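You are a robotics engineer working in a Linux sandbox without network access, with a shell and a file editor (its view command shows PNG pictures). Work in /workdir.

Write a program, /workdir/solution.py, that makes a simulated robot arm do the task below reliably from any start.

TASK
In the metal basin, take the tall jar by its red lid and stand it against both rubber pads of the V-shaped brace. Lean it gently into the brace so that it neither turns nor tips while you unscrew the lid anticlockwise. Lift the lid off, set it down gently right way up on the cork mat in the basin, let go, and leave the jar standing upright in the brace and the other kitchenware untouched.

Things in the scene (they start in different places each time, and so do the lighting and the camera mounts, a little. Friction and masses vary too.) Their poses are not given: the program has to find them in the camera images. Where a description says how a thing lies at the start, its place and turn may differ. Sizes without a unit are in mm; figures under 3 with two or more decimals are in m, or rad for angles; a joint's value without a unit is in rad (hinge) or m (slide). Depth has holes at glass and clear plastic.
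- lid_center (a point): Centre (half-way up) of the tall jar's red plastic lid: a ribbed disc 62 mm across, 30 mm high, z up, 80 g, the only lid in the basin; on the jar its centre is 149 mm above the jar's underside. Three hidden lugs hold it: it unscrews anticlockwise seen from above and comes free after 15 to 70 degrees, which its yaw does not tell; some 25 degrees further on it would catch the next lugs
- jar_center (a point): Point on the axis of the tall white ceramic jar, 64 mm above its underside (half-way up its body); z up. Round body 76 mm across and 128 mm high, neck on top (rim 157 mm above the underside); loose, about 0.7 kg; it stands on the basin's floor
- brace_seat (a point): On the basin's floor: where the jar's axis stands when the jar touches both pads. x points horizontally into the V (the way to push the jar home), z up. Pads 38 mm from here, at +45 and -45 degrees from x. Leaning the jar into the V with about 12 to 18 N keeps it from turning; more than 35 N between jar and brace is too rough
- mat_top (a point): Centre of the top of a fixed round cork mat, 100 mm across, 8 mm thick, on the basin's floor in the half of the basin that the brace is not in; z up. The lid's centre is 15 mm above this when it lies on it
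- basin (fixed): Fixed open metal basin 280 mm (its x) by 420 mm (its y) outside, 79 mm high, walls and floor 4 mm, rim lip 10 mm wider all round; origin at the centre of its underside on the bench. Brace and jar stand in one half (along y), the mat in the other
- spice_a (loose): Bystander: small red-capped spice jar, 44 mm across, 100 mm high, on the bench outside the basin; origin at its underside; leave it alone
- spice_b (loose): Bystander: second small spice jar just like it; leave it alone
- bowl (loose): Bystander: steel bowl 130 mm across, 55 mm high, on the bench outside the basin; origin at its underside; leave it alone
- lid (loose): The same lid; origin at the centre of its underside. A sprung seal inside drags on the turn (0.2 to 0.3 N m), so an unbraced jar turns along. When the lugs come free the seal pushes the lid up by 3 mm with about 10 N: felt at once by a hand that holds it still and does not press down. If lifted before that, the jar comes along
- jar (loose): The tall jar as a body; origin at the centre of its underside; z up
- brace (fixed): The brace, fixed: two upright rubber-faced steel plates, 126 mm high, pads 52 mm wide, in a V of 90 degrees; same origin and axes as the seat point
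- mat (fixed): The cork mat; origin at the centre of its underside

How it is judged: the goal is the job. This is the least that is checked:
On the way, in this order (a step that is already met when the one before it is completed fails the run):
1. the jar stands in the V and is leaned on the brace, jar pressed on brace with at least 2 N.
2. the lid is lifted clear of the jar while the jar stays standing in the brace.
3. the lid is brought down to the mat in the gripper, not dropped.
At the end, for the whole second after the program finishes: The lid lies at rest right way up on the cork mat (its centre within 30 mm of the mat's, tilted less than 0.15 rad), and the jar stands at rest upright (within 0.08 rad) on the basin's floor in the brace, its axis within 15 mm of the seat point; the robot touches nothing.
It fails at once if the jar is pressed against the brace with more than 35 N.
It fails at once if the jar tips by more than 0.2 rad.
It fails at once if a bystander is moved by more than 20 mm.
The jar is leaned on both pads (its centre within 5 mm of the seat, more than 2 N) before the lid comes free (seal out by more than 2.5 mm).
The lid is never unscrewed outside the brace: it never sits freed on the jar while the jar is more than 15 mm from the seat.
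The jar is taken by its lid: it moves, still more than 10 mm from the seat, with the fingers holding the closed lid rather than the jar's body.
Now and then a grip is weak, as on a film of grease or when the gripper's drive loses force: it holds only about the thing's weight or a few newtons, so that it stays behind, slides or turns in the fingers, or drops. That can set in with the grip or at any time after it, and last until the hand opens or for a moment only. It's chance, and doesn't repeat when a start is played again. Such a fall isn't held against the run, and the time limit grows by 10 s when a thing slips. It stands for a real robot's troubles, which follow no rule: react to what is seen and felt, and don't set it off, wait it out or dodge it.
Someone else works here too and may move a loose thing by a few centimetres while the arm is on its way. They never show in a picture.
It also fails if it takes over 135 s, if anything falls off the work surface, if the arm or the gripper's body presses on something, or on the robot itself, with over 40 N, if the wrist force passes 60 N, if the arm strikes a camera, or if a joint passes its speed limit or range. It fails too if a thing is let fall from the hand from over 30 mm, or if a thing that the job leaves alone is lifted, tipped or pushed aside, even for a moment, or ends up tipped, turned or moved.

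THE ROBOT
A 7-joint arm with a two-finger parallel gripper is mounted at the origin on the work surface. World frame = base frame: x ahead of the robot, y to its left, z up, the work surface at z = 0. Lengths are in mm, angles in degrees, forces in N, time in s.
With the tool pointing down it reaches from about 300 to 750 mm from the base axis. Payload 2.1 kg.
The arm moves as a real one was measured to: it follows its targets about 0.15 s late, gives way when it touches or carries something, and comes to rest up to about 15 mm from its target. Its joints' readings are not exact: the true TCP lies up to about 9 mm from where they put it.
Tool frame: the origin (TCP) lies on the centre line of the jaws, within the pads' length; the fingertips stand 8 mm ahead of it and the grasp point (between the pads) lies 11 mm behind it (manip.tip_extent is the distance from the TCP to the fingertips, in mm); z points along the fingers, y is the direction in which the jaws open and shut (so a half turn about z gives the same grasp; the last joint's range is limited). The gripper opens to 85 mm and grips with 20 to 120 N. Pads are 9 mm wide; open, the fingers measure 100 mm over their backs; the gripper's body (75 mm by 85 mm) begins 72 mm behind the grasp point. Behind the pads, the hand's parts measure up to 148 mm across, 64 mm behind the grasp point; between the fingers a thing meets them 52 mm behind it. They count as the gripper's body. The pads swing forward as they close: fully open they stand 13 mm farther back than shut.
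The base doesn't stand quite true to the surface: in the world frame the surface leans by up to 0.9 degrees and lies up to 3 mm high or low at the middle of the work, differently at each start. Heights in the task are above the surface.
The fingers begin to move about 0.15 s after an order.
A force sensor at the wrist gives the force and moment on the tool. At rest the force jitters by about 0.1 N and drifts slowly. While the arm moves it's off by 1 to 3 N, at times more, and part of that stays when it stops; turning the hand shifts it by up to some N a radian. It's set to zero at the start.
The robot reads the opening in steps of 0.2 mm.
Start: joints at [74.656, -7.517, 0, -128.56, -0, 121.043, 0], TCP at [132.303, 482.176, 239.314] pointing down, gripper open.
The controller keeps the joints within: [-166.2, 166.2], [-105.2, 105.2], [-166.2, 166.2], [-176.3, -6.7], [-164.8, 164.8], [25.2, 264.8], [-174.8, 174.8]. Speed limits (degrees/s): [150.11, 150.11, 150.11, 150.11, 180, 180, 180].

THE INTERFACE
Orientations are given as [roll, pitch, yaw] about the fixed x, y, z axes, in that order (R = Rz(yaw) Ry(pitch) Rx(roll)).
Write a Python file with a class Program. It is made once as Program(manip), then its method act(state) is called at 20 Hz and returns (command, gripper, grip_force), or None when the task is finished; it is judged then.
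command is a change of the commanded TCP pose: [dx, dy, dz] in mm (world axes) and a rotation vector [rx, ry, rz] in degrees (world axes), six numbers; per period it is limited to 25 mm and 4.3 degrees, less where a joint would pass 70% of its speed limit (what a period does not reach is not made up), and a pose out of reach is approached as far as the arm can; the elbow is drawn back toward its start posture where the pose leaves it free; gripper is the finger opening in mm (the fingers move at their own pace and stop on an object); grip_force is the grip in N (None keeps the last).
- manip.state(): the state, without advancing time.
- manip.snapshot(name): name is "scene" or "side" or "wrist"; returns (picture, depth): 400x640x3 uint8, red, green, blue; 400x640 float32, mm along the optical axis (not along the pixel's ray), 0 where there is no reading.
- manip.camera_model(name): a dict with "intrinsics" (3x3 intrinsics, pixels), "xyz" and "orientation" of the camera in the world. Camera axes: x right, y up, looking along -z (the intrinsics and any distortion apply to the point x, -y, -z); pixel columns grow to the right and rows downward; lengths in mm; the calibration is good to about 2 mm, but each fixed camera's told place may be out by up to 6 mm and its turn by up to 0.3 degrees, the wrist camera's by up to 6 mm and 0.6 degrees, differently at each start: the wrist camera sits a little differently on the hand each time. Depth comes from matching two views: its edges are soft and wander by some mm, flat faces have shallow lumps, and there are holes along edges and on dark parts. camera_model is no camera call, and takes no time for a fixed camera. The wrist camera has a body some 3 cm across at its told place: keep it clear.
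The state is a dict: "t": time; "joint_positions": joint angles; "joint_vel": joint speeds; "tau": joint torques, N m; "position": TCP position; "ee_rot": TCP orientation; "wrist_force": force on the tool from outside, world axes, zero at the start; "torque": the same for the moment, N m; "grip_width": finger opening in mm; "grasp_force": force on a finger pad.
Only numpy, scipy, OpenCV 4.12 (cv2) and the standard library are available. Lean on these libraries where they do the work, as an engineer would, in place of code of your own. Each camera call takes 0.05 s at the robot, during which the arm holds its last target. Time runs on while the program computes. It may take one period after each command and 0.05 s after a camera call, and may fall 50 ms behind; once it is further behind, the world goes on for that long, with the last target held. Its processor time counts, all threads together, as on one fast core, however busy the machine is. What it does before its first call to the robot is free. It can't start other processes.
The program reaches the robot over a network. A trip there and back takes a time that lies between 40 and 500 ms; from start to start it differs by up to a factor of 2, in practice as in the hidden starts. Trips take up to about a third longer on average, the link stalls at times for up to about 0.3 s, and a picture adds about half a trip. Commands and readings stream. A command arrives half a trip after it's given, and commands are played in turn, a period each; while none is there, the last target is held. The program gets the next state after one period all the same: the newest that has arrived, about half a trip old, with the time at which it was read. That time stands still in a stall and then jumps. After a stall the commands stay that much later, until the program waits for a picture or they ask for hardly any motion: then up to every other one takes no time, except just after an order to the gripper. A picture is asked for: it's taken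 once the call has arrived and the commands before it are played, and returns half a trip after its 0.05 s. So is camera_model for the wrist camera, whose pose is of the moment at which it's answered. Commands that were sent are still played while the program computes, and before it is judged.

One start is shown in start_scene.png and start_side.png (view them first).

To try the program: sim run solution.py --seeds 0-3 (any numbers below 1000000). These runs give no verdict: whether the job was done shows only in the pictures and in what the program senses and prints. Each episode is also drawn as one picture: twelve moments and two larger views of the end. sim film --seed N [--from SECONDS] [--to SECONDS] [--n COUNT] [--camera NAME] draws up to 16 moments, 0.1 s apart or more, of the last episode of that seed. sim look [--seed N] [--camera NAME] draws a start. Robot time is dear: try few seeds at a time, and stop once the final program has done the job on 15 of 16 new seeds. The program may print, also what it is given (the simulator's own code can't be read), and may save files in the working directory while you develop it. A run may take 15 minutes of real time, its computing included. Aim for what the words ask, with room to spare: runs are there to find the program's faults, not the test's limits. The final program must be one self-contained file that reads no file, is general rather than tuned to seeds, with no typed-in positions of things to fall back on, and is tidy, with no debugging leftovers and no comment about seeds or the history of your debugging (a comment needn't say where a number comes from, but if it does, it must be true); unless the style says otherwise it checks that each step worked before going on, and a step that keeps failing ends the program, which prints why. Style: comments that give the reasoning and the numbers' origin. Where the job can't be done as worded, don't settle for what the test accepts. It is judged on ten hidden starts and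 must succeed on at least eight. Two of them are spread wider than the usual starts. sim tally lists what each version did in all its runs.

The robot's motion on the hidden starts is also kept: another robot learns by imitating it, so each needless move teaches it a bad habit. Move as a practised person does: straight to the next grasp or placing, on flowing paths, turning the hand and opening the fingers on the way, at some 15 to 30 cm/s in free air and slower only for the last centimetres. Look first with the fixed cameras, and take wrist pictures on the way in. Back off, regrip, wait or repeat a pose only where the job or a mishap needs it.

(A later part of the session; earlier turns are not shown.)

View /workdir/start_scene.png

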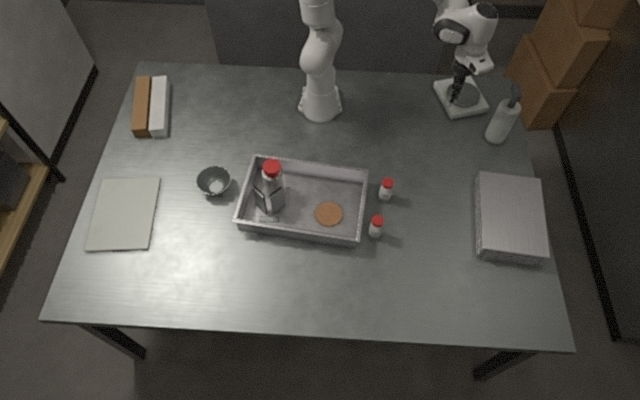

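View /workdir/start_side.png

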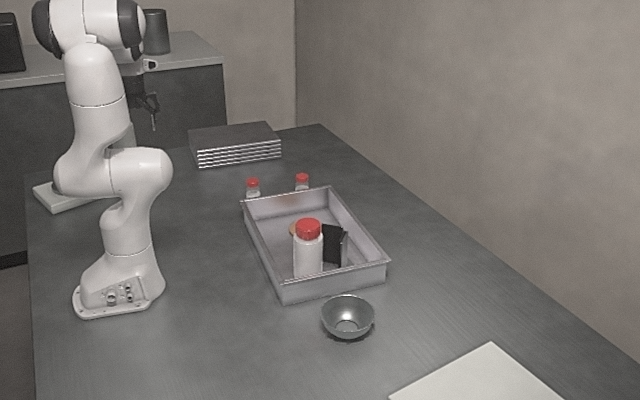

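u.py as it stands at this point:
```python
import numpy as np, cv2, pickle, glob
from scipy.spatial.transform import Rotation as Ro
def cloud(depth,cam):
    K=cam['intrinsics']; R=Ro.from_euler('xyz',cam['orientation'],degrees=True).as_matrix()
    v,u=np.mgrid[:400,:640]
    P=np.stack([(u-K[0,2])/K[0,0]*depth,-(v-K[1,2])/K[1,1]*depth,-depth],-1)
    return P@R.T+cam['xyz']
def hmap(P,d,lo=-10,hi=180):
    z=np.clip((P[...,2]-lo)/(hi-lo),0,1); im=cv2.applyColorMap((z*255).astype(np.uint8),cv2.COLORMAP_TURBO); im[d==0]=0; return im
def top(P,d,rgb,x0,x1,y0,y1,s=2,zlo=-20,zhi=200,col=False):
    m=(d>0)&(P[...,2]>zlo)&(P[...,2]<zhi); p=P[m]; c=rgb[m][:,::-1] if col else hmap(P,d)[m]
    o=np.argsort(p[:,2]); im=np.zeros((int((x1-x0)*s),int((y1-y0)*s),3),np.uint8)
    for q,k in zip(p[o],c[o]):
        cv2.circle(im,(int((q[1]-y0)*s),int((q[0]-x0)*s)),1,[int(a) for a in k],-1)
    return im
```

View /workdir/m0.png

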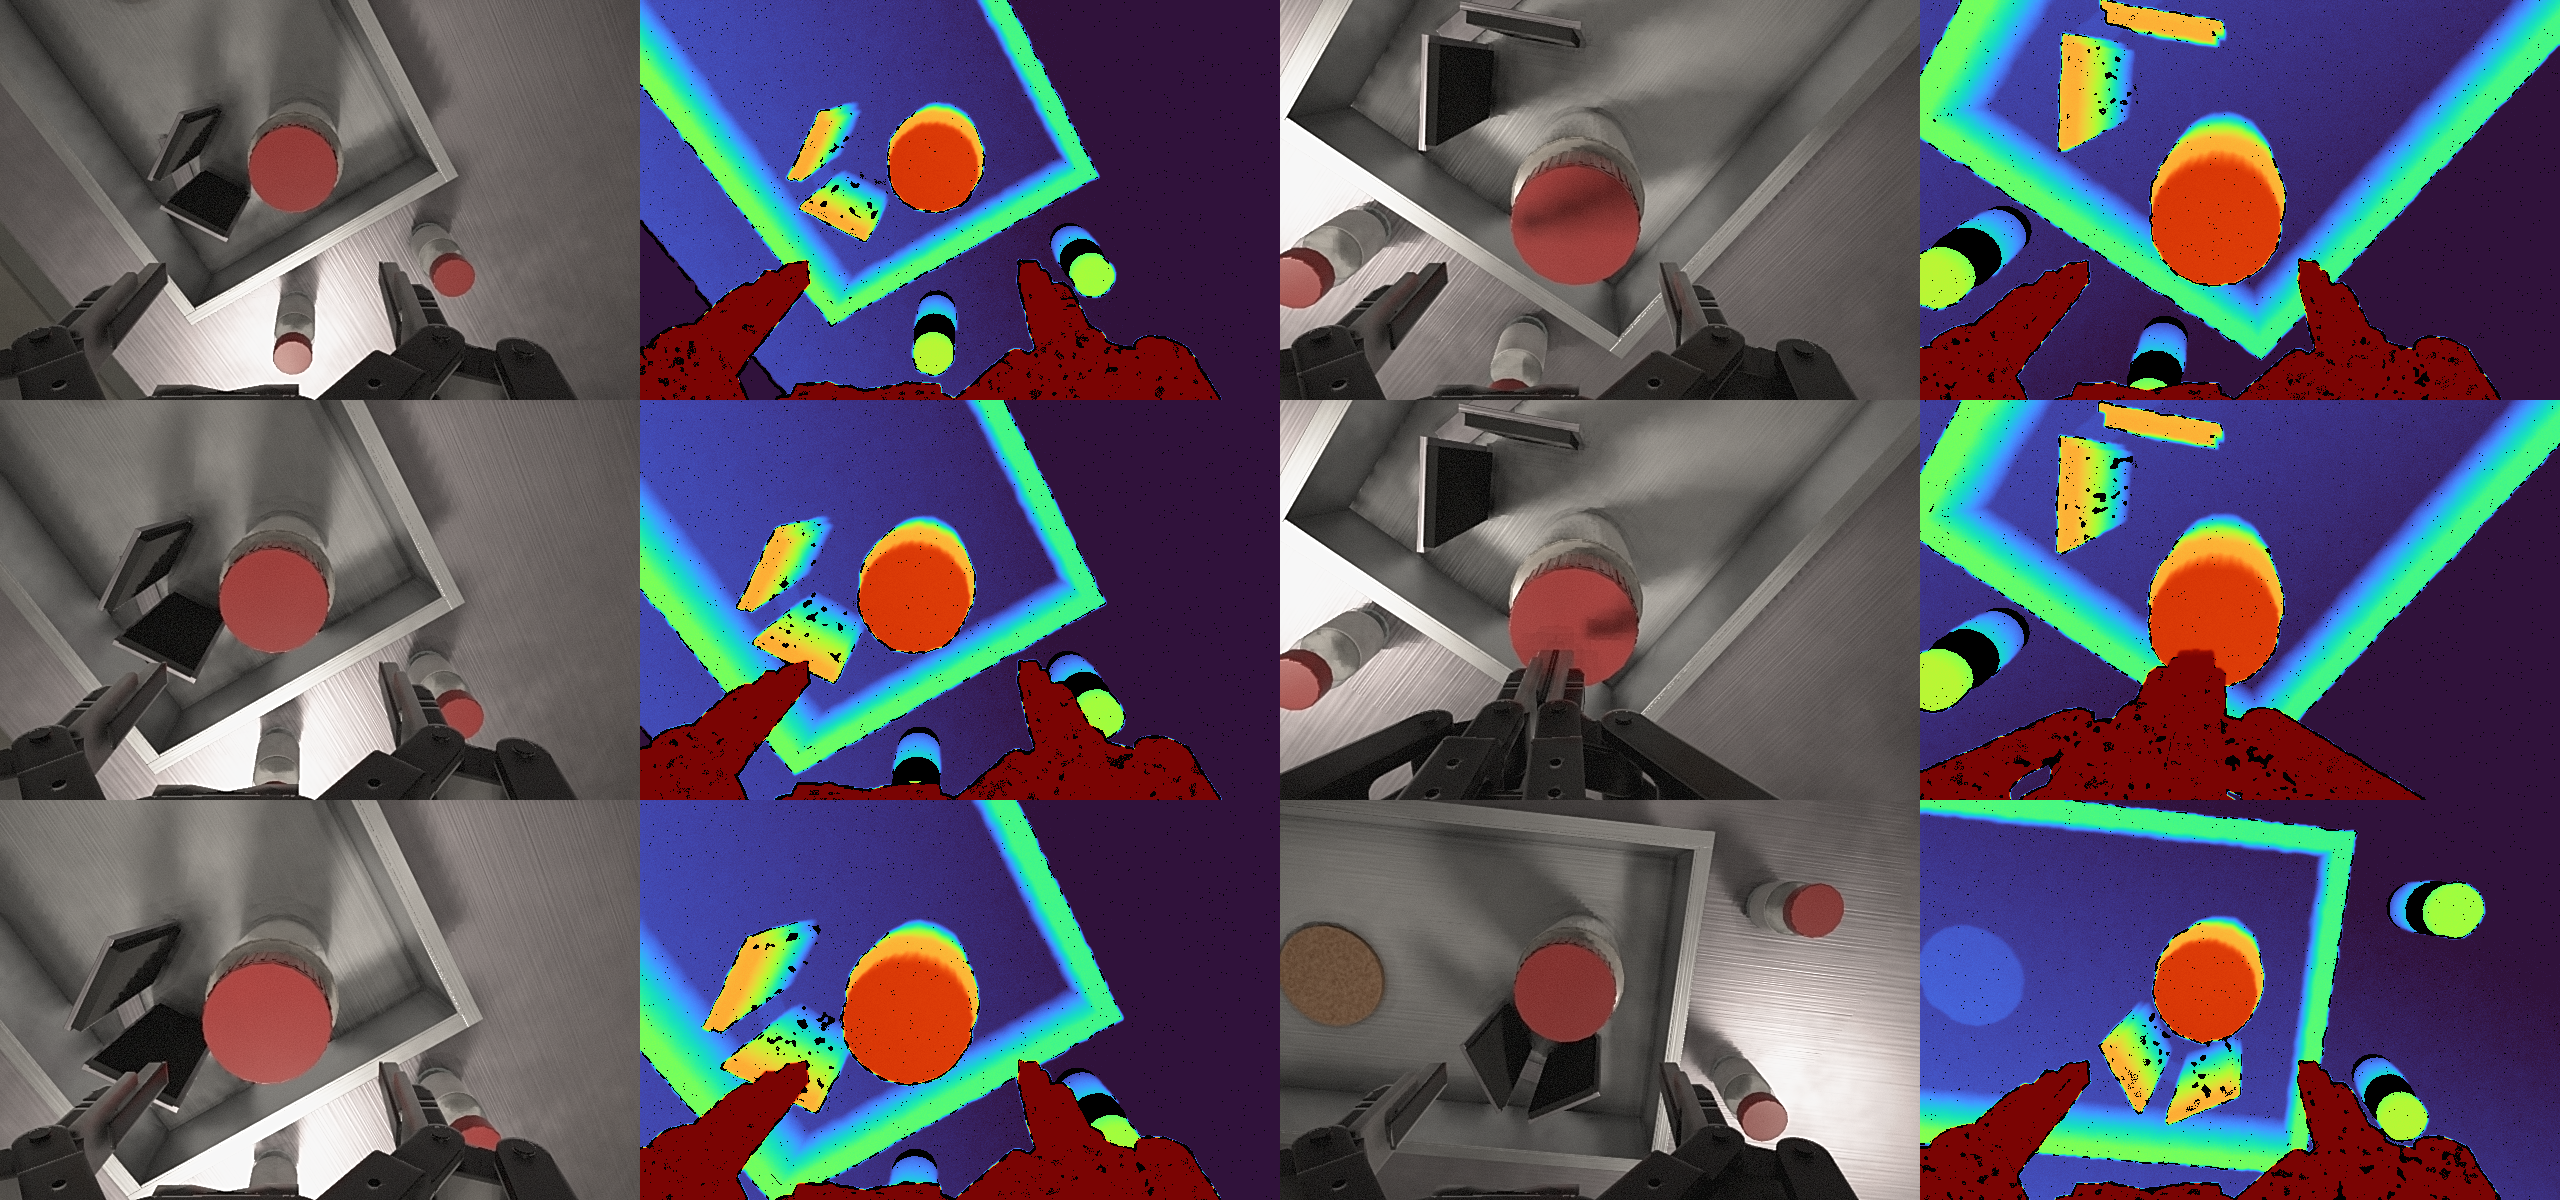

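```bash
cd /workdir; cat >> u.py <<'E'
DH=[(0,333,0),(0,0,-90),(0,316,90),(82.5,0,90),(-82.5,384,-90),(0,0,90),(88,0,90)]
def fk(qd,L=0,yaw=0):
    T=np.eye(4); ax=[];og=[]
    for (a,d,al),q in zip(DH,np.radians(qd)):
        ca,sa=np.cos(np.radians(al)),np.sin(np.radians(al)); c,s=np.cos(q),np.sin(q)
        T=T@np.array([[c,-s,0,a],[s*ca,c*ca,-sa,-sa*d],[s*sa,c*sa,ca,ca*d],[0,0,0,1]])
        ax.append(T[:3,2]);og.append(T[:3,3])
    p=T[:3,3]+T[:3,2]*L; ax=np.array(ax);og=np.array(og)
    J=np.vstack([np.cross(ax,p-og).T,ax.T])
    return p,T[:3,:3],J
def plot(series,fn,w=1500,h=170):
    ims=[]
    cols=[(255,0,0),(0,150,0),(0,0,255),(0,160,200),(200,0,200),(150,150,0),(0,0,0)]
    for name,t,Y in series:
        Y=np.array(Y,float); Y=Y[:,None] if Y.ndim==1 else Y; t=np.array(t)
        im=np.full((h,w,3),255,np.uint8); lo,hi=np.nanmin(Y),np.nanmax(Y); hi+=1e-6
        X=lambda t_:(50+(t_-t[0])/(t[-1]-t[0])*(w-60))
        Z=lambda y:(h-12-(y-lo)/(hi-lo)*(h-24))
        for s in range(int(t[0])+1,int(t[-1])+1):
            cv2.line(im,(int(X(s)),0),(int(X(s)),h),(230,230,230)); cv2.putText(im,str(s),(int(X(s)),h-2),0,.35,(0,0,0))
        st=10**np.floor(np.log10((hi-lo)/2.5)); st*= 5 if (hi-lo)/st>15 else 2 if (hi-lo)/st>8 else 1
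        for y in np.arange(np.ceil(lo/st)*st,hi,st):
            cv2.line(im,(50,int(Z(y))),(w,int(Z(y))),(215,215,215)); cv2.putText(im,'%.4g'%round(y,6),(2,int(Z(y))+4),0,.38,(0,0,0))
        for k in range(Y.shape[1]):
            cv2.polylines(im,[np.stack([X(t),Z(Y[:,k])],1).astype(np.int32)],False,cols[k%7],1,cv2.LINE_AA)
        cv2.putText(im,name,(60,14),0,.5,(0,0,0)); im[-1]=0; ims.append(im)
    cv2.imwrite(fn,np.vstack(ims))
E
cat > a1.py <<'E'
from u import *
np.set_printoptions(precision=2,suppress=True,linewidth=200)
fs=sorted(glob.glob('data/e1_*'))
log,pics=pickle.load(open(fs[0],'rb'))
for st,*_ in log[::80]:
    p,R,J=fk(st['joint_positions']); Rt=Ro.from_euler('xyz',st['ee_rot'],degrees=True).as_matrix()
    print(R.T@(st['position']-p),Ro.from_matrix(R.T@Rt).as_rotvec(degrees=True),st['joint_positions'])
L=(R.T@(st['position']-p))[2]
q0=np.array([74.656,-7.517,0,-128.56,0,121.043,0]); print(fk(q0,L)[0])
t=np.array([l[0]['t'] for l in log]); Q=np.array([l[0]['joint_positions'] for l in log])
Qd=[]
R0=Ro.from_euler('xyz',log[0][0]['ee_rot'],degrees=True); y0=log[0][0]['ee_rot'][2]
for st,p,y,g in log:
    q=st['joint_positions'].copy(); Rd=(Ro.from_euler('z',y-y0,degrees=True)*R0).as_matrix()
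    for i in range(6):
        pp,R,J=fk(q,L); e=np.r_[p-pp,Ro.from_matrix(Rd@R.T).as_rotvec()]
        W=np.diag([1e-3]*3+[1]*3); q+=np.degrees(np.linalg.pinv(W@J)@W@e)
    Qd.append(q)
Qd=np.array(Qd)
plot([('q%d'%(j+1),t,np.c_[Qd[:,j],Q[:,j]]) for j in range(7)],'m.png')
plot([('e%d'%(j+1),t,np.clip(Qd[:,j]-Q[:,j],-2,2)) for j in range(7)],'m1.png')
plot([('tau%d'%(j+1),t,[l[0]['tau'][j] for l in log]) for j in range(7)],'m2.png')
E
python3 a1.py
```

View /workdir/m.png

View /workdir/m1.png

```text
[  0.    -0.   290.43] [ 0.  0. -0.] [  74.66   -7.36   -0.   -128.53    0.    121.05    0.  ]
[  0.    -0.   290.43] [0. 0. 0.] [ 17.74  10.29 -18.38 -98.95   4.26 109.58 -61.64]
[  0.    -0.   290.43] [0. 0. 0.] [   5.31   14.26   -4.93 -106.8     2.37  119.71  -61.64]
[  0.    -0.   290.43] [0. 0. 0.] [   2.45   14.73   -1.86 -106.2     1.55  120.1   -61.16]
[  0.    -0.   290.43] [0. 0. 0.] [   1.69   14.73   -0.86 -106.36    0.89  120.1   -62.1 ]
[  0.     0.   290.43] [-0.  0.  0.] [  -1.71   14.73    2.77 -106.4    -0.15  120.1  -127.94]
[  0.    -0.   290.43] [0. 0. 0.] [   3.94   12.37   -3.33 -105.63    0.19  118.88  -67.21]
[132.31 482.18 239.31]
```

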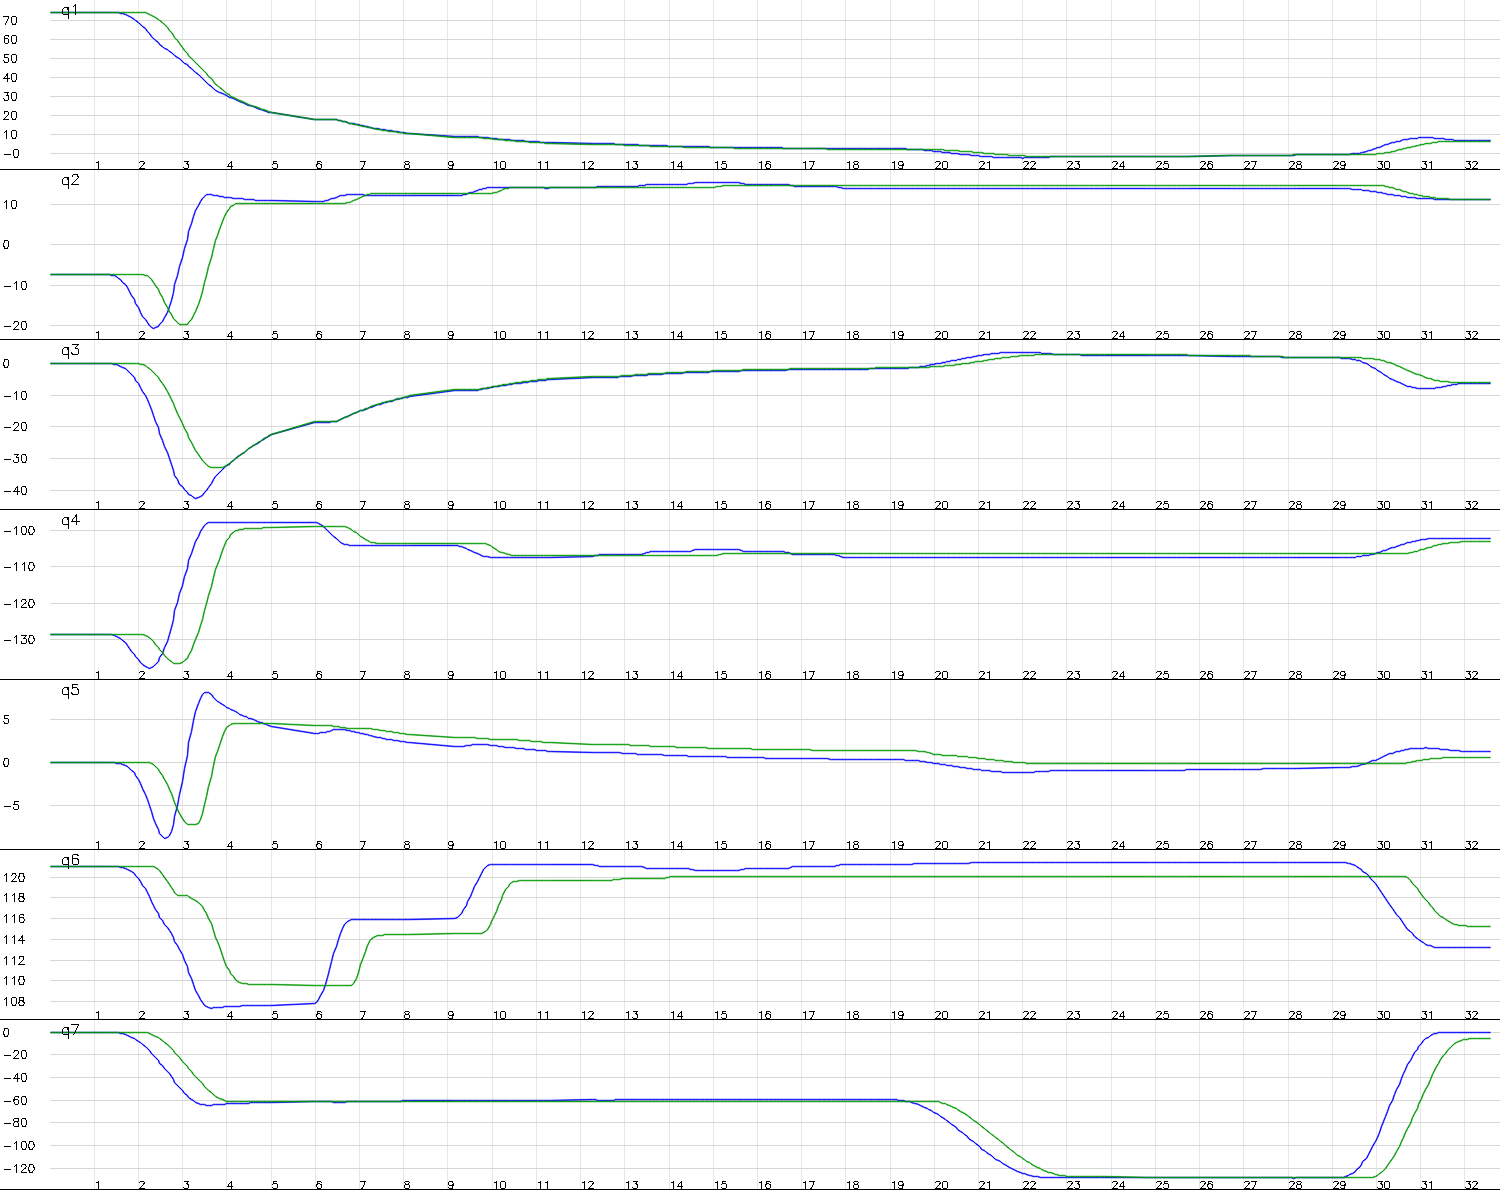

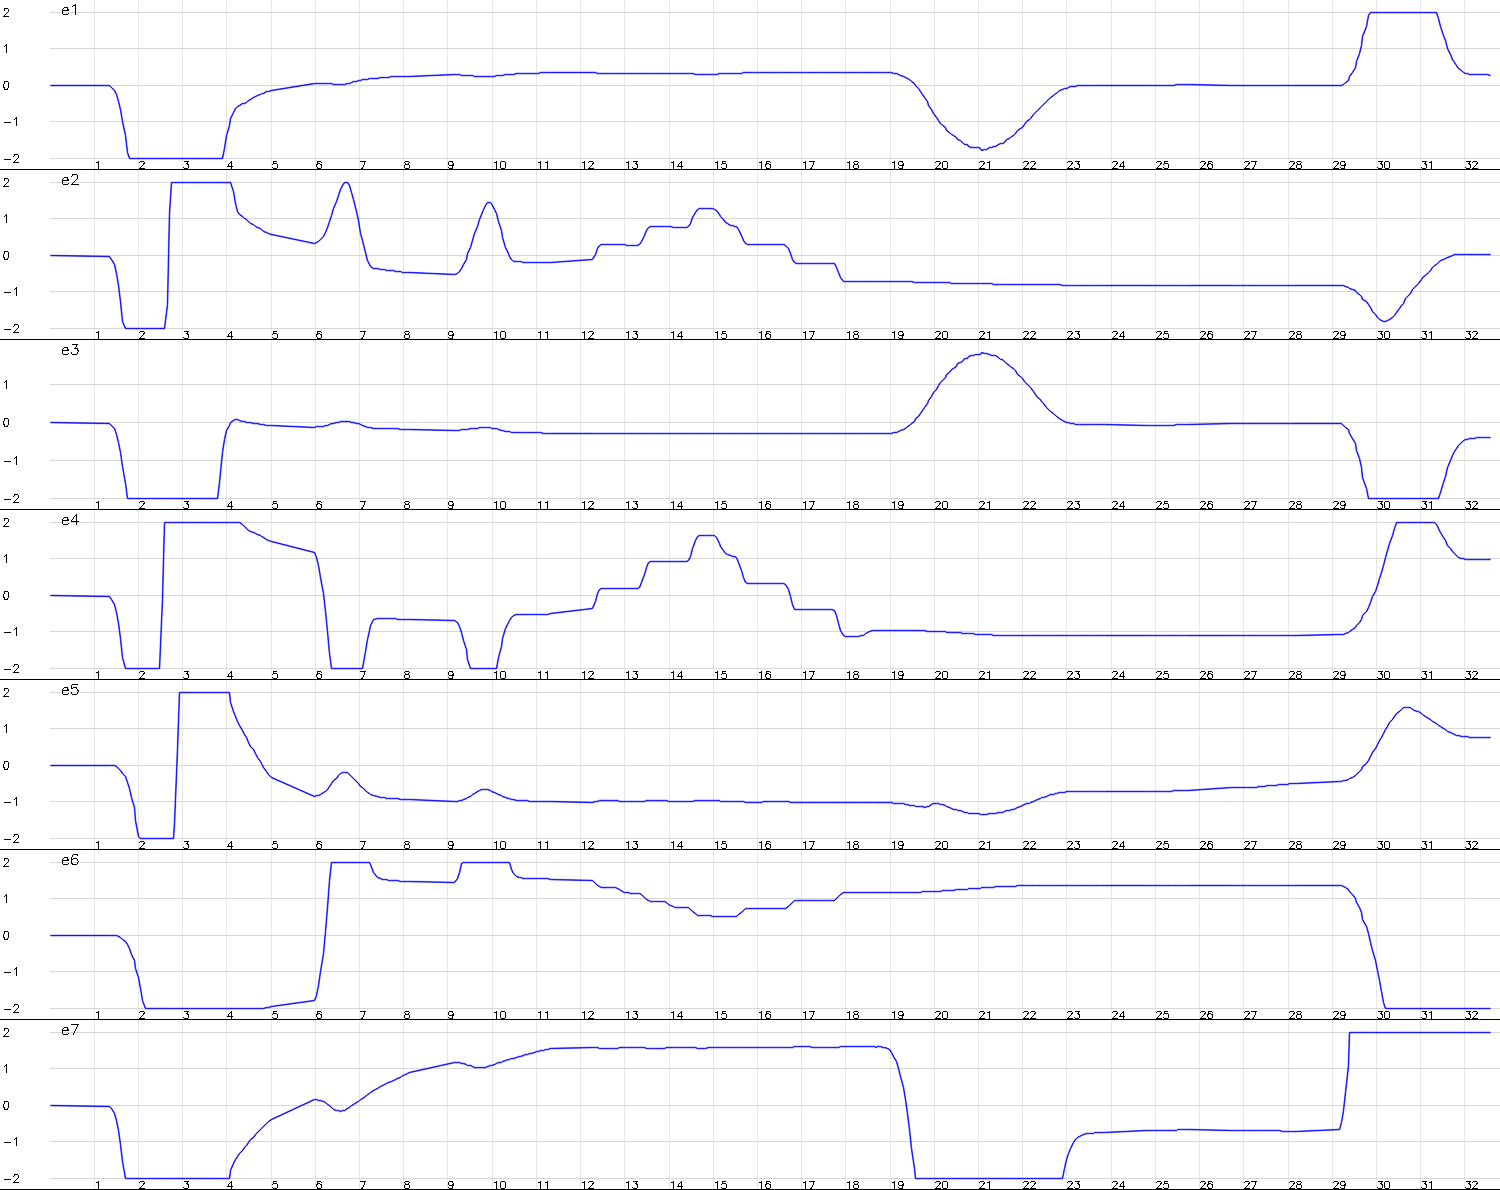

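```bash
cd /workdir; cat >> a1.py <<'E'
tau=np.array([l[0]['tau'] for l in log]); P=np.array([l[0]['position'] for l in log])
for a,b in [(10.9,11.3),(13.2,13.7),(14.3,14.8),(15.4,15.9),(16.5,17),(17.6,18.1),(18.8,19.3)]:
    m=(t>=a)&(t<=b); print(a,tau[m].mean(0),tau[m].std(0).max().round(2),Q[m].mean(0),P[m].mean(0))
p,R,J=fk(Q[250],L); J[:3]/=1000
print(J)
for Kx in ([750]*3+[15]*3,[400]*3+[15]*3):
  K=np.diag([40,30,50,25,35,25,10])+J.T@np.diag(Kx)@J
  print('dtau for 3mm x',K@np.linalg.pinv(J)@np.r_[.003,0,0,0,0,0]); C=J@np.linalg.inv(K)@J.T; C[:3]*=1000; C[3:]*=57.3; print(C)
E
python3 a1.py | tail -32
```

View /workdir/m2.png

```text
[  0.    -0.   290.43] [0. 0. 0.] [   2.45   14.73   -1.86 -106.2     1.55  120.1   -61.16]
[  0.    -0.   290.43] [0. 0. 0.] [   1.69   14.73   -0.86 -106.36    0.89  120.1   -62.1 ]
[  0.     0.   290.43] [-0.  0.  0.] [  -1.71   14.73    2.77 -106.4    -0.15  120.1  -127.94]
[  0.    -0.   290.43] [0. 0. 0.] [   3.94   12.37   -3.33 -105.63    0.19  118.88  -67.21]
[132.31 482.18 239.31]
10.9 [ -0.92 -40.43   0.21  23.28  -0.13   3.38   0.48] 0.03 [   5.46   14.26   -5.09 -106.8     2.41  119.71  -61.64] [610.59  11.44 199.7 ]
13.2 [ -0.92 -40.09   0.46  24.03  -0.13   3.38   0.49] 0.02 [   3.84   14.26   -3.35 -106.8     1.96  119.9   -61.43] [611.47  11.5  199.66]
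14.3 [ -0.92 -39.67   0.58  24.75  -0.12   3.39   0.5 ] 0.02 [   3.09   14.26   -2.54 -106.8     1.74  120.08  -61.29] [612.32  11.53 199.78]
15.4 [ -0.93 -40.04   0.65  24.93  -0.12   3.28   0.5 ] 0.03 [   2.61   14.73   -2.03 -106.21    1.6   120.1   -61.2 ] [615.65  11.52 199.42]
16.5 [ -0.92 -40.42   0.69  24.06  -0.12   3.13   0.5 ] 0.01 [   2.3    14.73   -1.7  -106.2     1.5   120.1   -61.12] [615.68  11.51 199.43]
17.6 [ -0.92 -40.8    0.73  23.22  -0.13   2.98   0.49] 0.02 [   2.11   14.73   -1.49 -106.2     1.43  120.1   -61.07] [615.67  11.51 199.41]
18.8 [ -0.93 -41.77   0.75  23.03  -0.12   3.     0.49] 0.02 [   1.98   14.73   -1.35 -106.36    1.39  120.1   -61.04] [614.49  11.5  198.13]
[[-0.01 -0.13 -0.01  0.42  0.    0.29  0.  ]
 [ 0.62 -0.01  0.63  0.01  0.21 -0.    0.  ]
 [ 0.   -0.62 -0.    0.46  0.    0.08  0.  ]
 [ 0.   -0.04  0.25  0.01  0.86 -0.   -0.01]
 [ 0.    1.    0.01 -1.    0.01 -1.    0.01]
 [ 1.    0.    0.97  0.01 -0.51 -0.01 -1.  ]]
dtau for 3mm x [-0.03 -0.03 -0.03  1.26  0.01  0.56 -0.  ]
[[ 1.   -0.    0.1  -0.02 -1.94 -0.03]
 [-0.    1.22  0.    0.55 -0.01  0.63]
 [ 0.1   0.    1.17  0.06 -1.08 -0.  ]
 [-0.    0.03  0.    0.79  0.   -0.26]
 [-0.11 -0.   -0.06  0.    0.67 -0.03]
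 [-0.    0.04 -0.   -0.26 -0.03  2.44]]
dtau for 3mm x [-0.02  0.11 -0.01  0.82  0.01  0.25 -0.  ]
[[ 1.54 -0.01  0.25 -0.03 -3.08 -0.05]
 [-0.01  2.14  0.01  0.96 -0.01  1.1 ]
 [ 0.25  0.01  1.98  0.1  -2.   -0.01]
 [-0.    0.06  0.01  0.8   0.   -0.25]
 [-0.18 -0.   -0.11  0.    0.83 -0.03]
 [-0.    0.06 -0.   -0.25 -0.03  2.45]]
```

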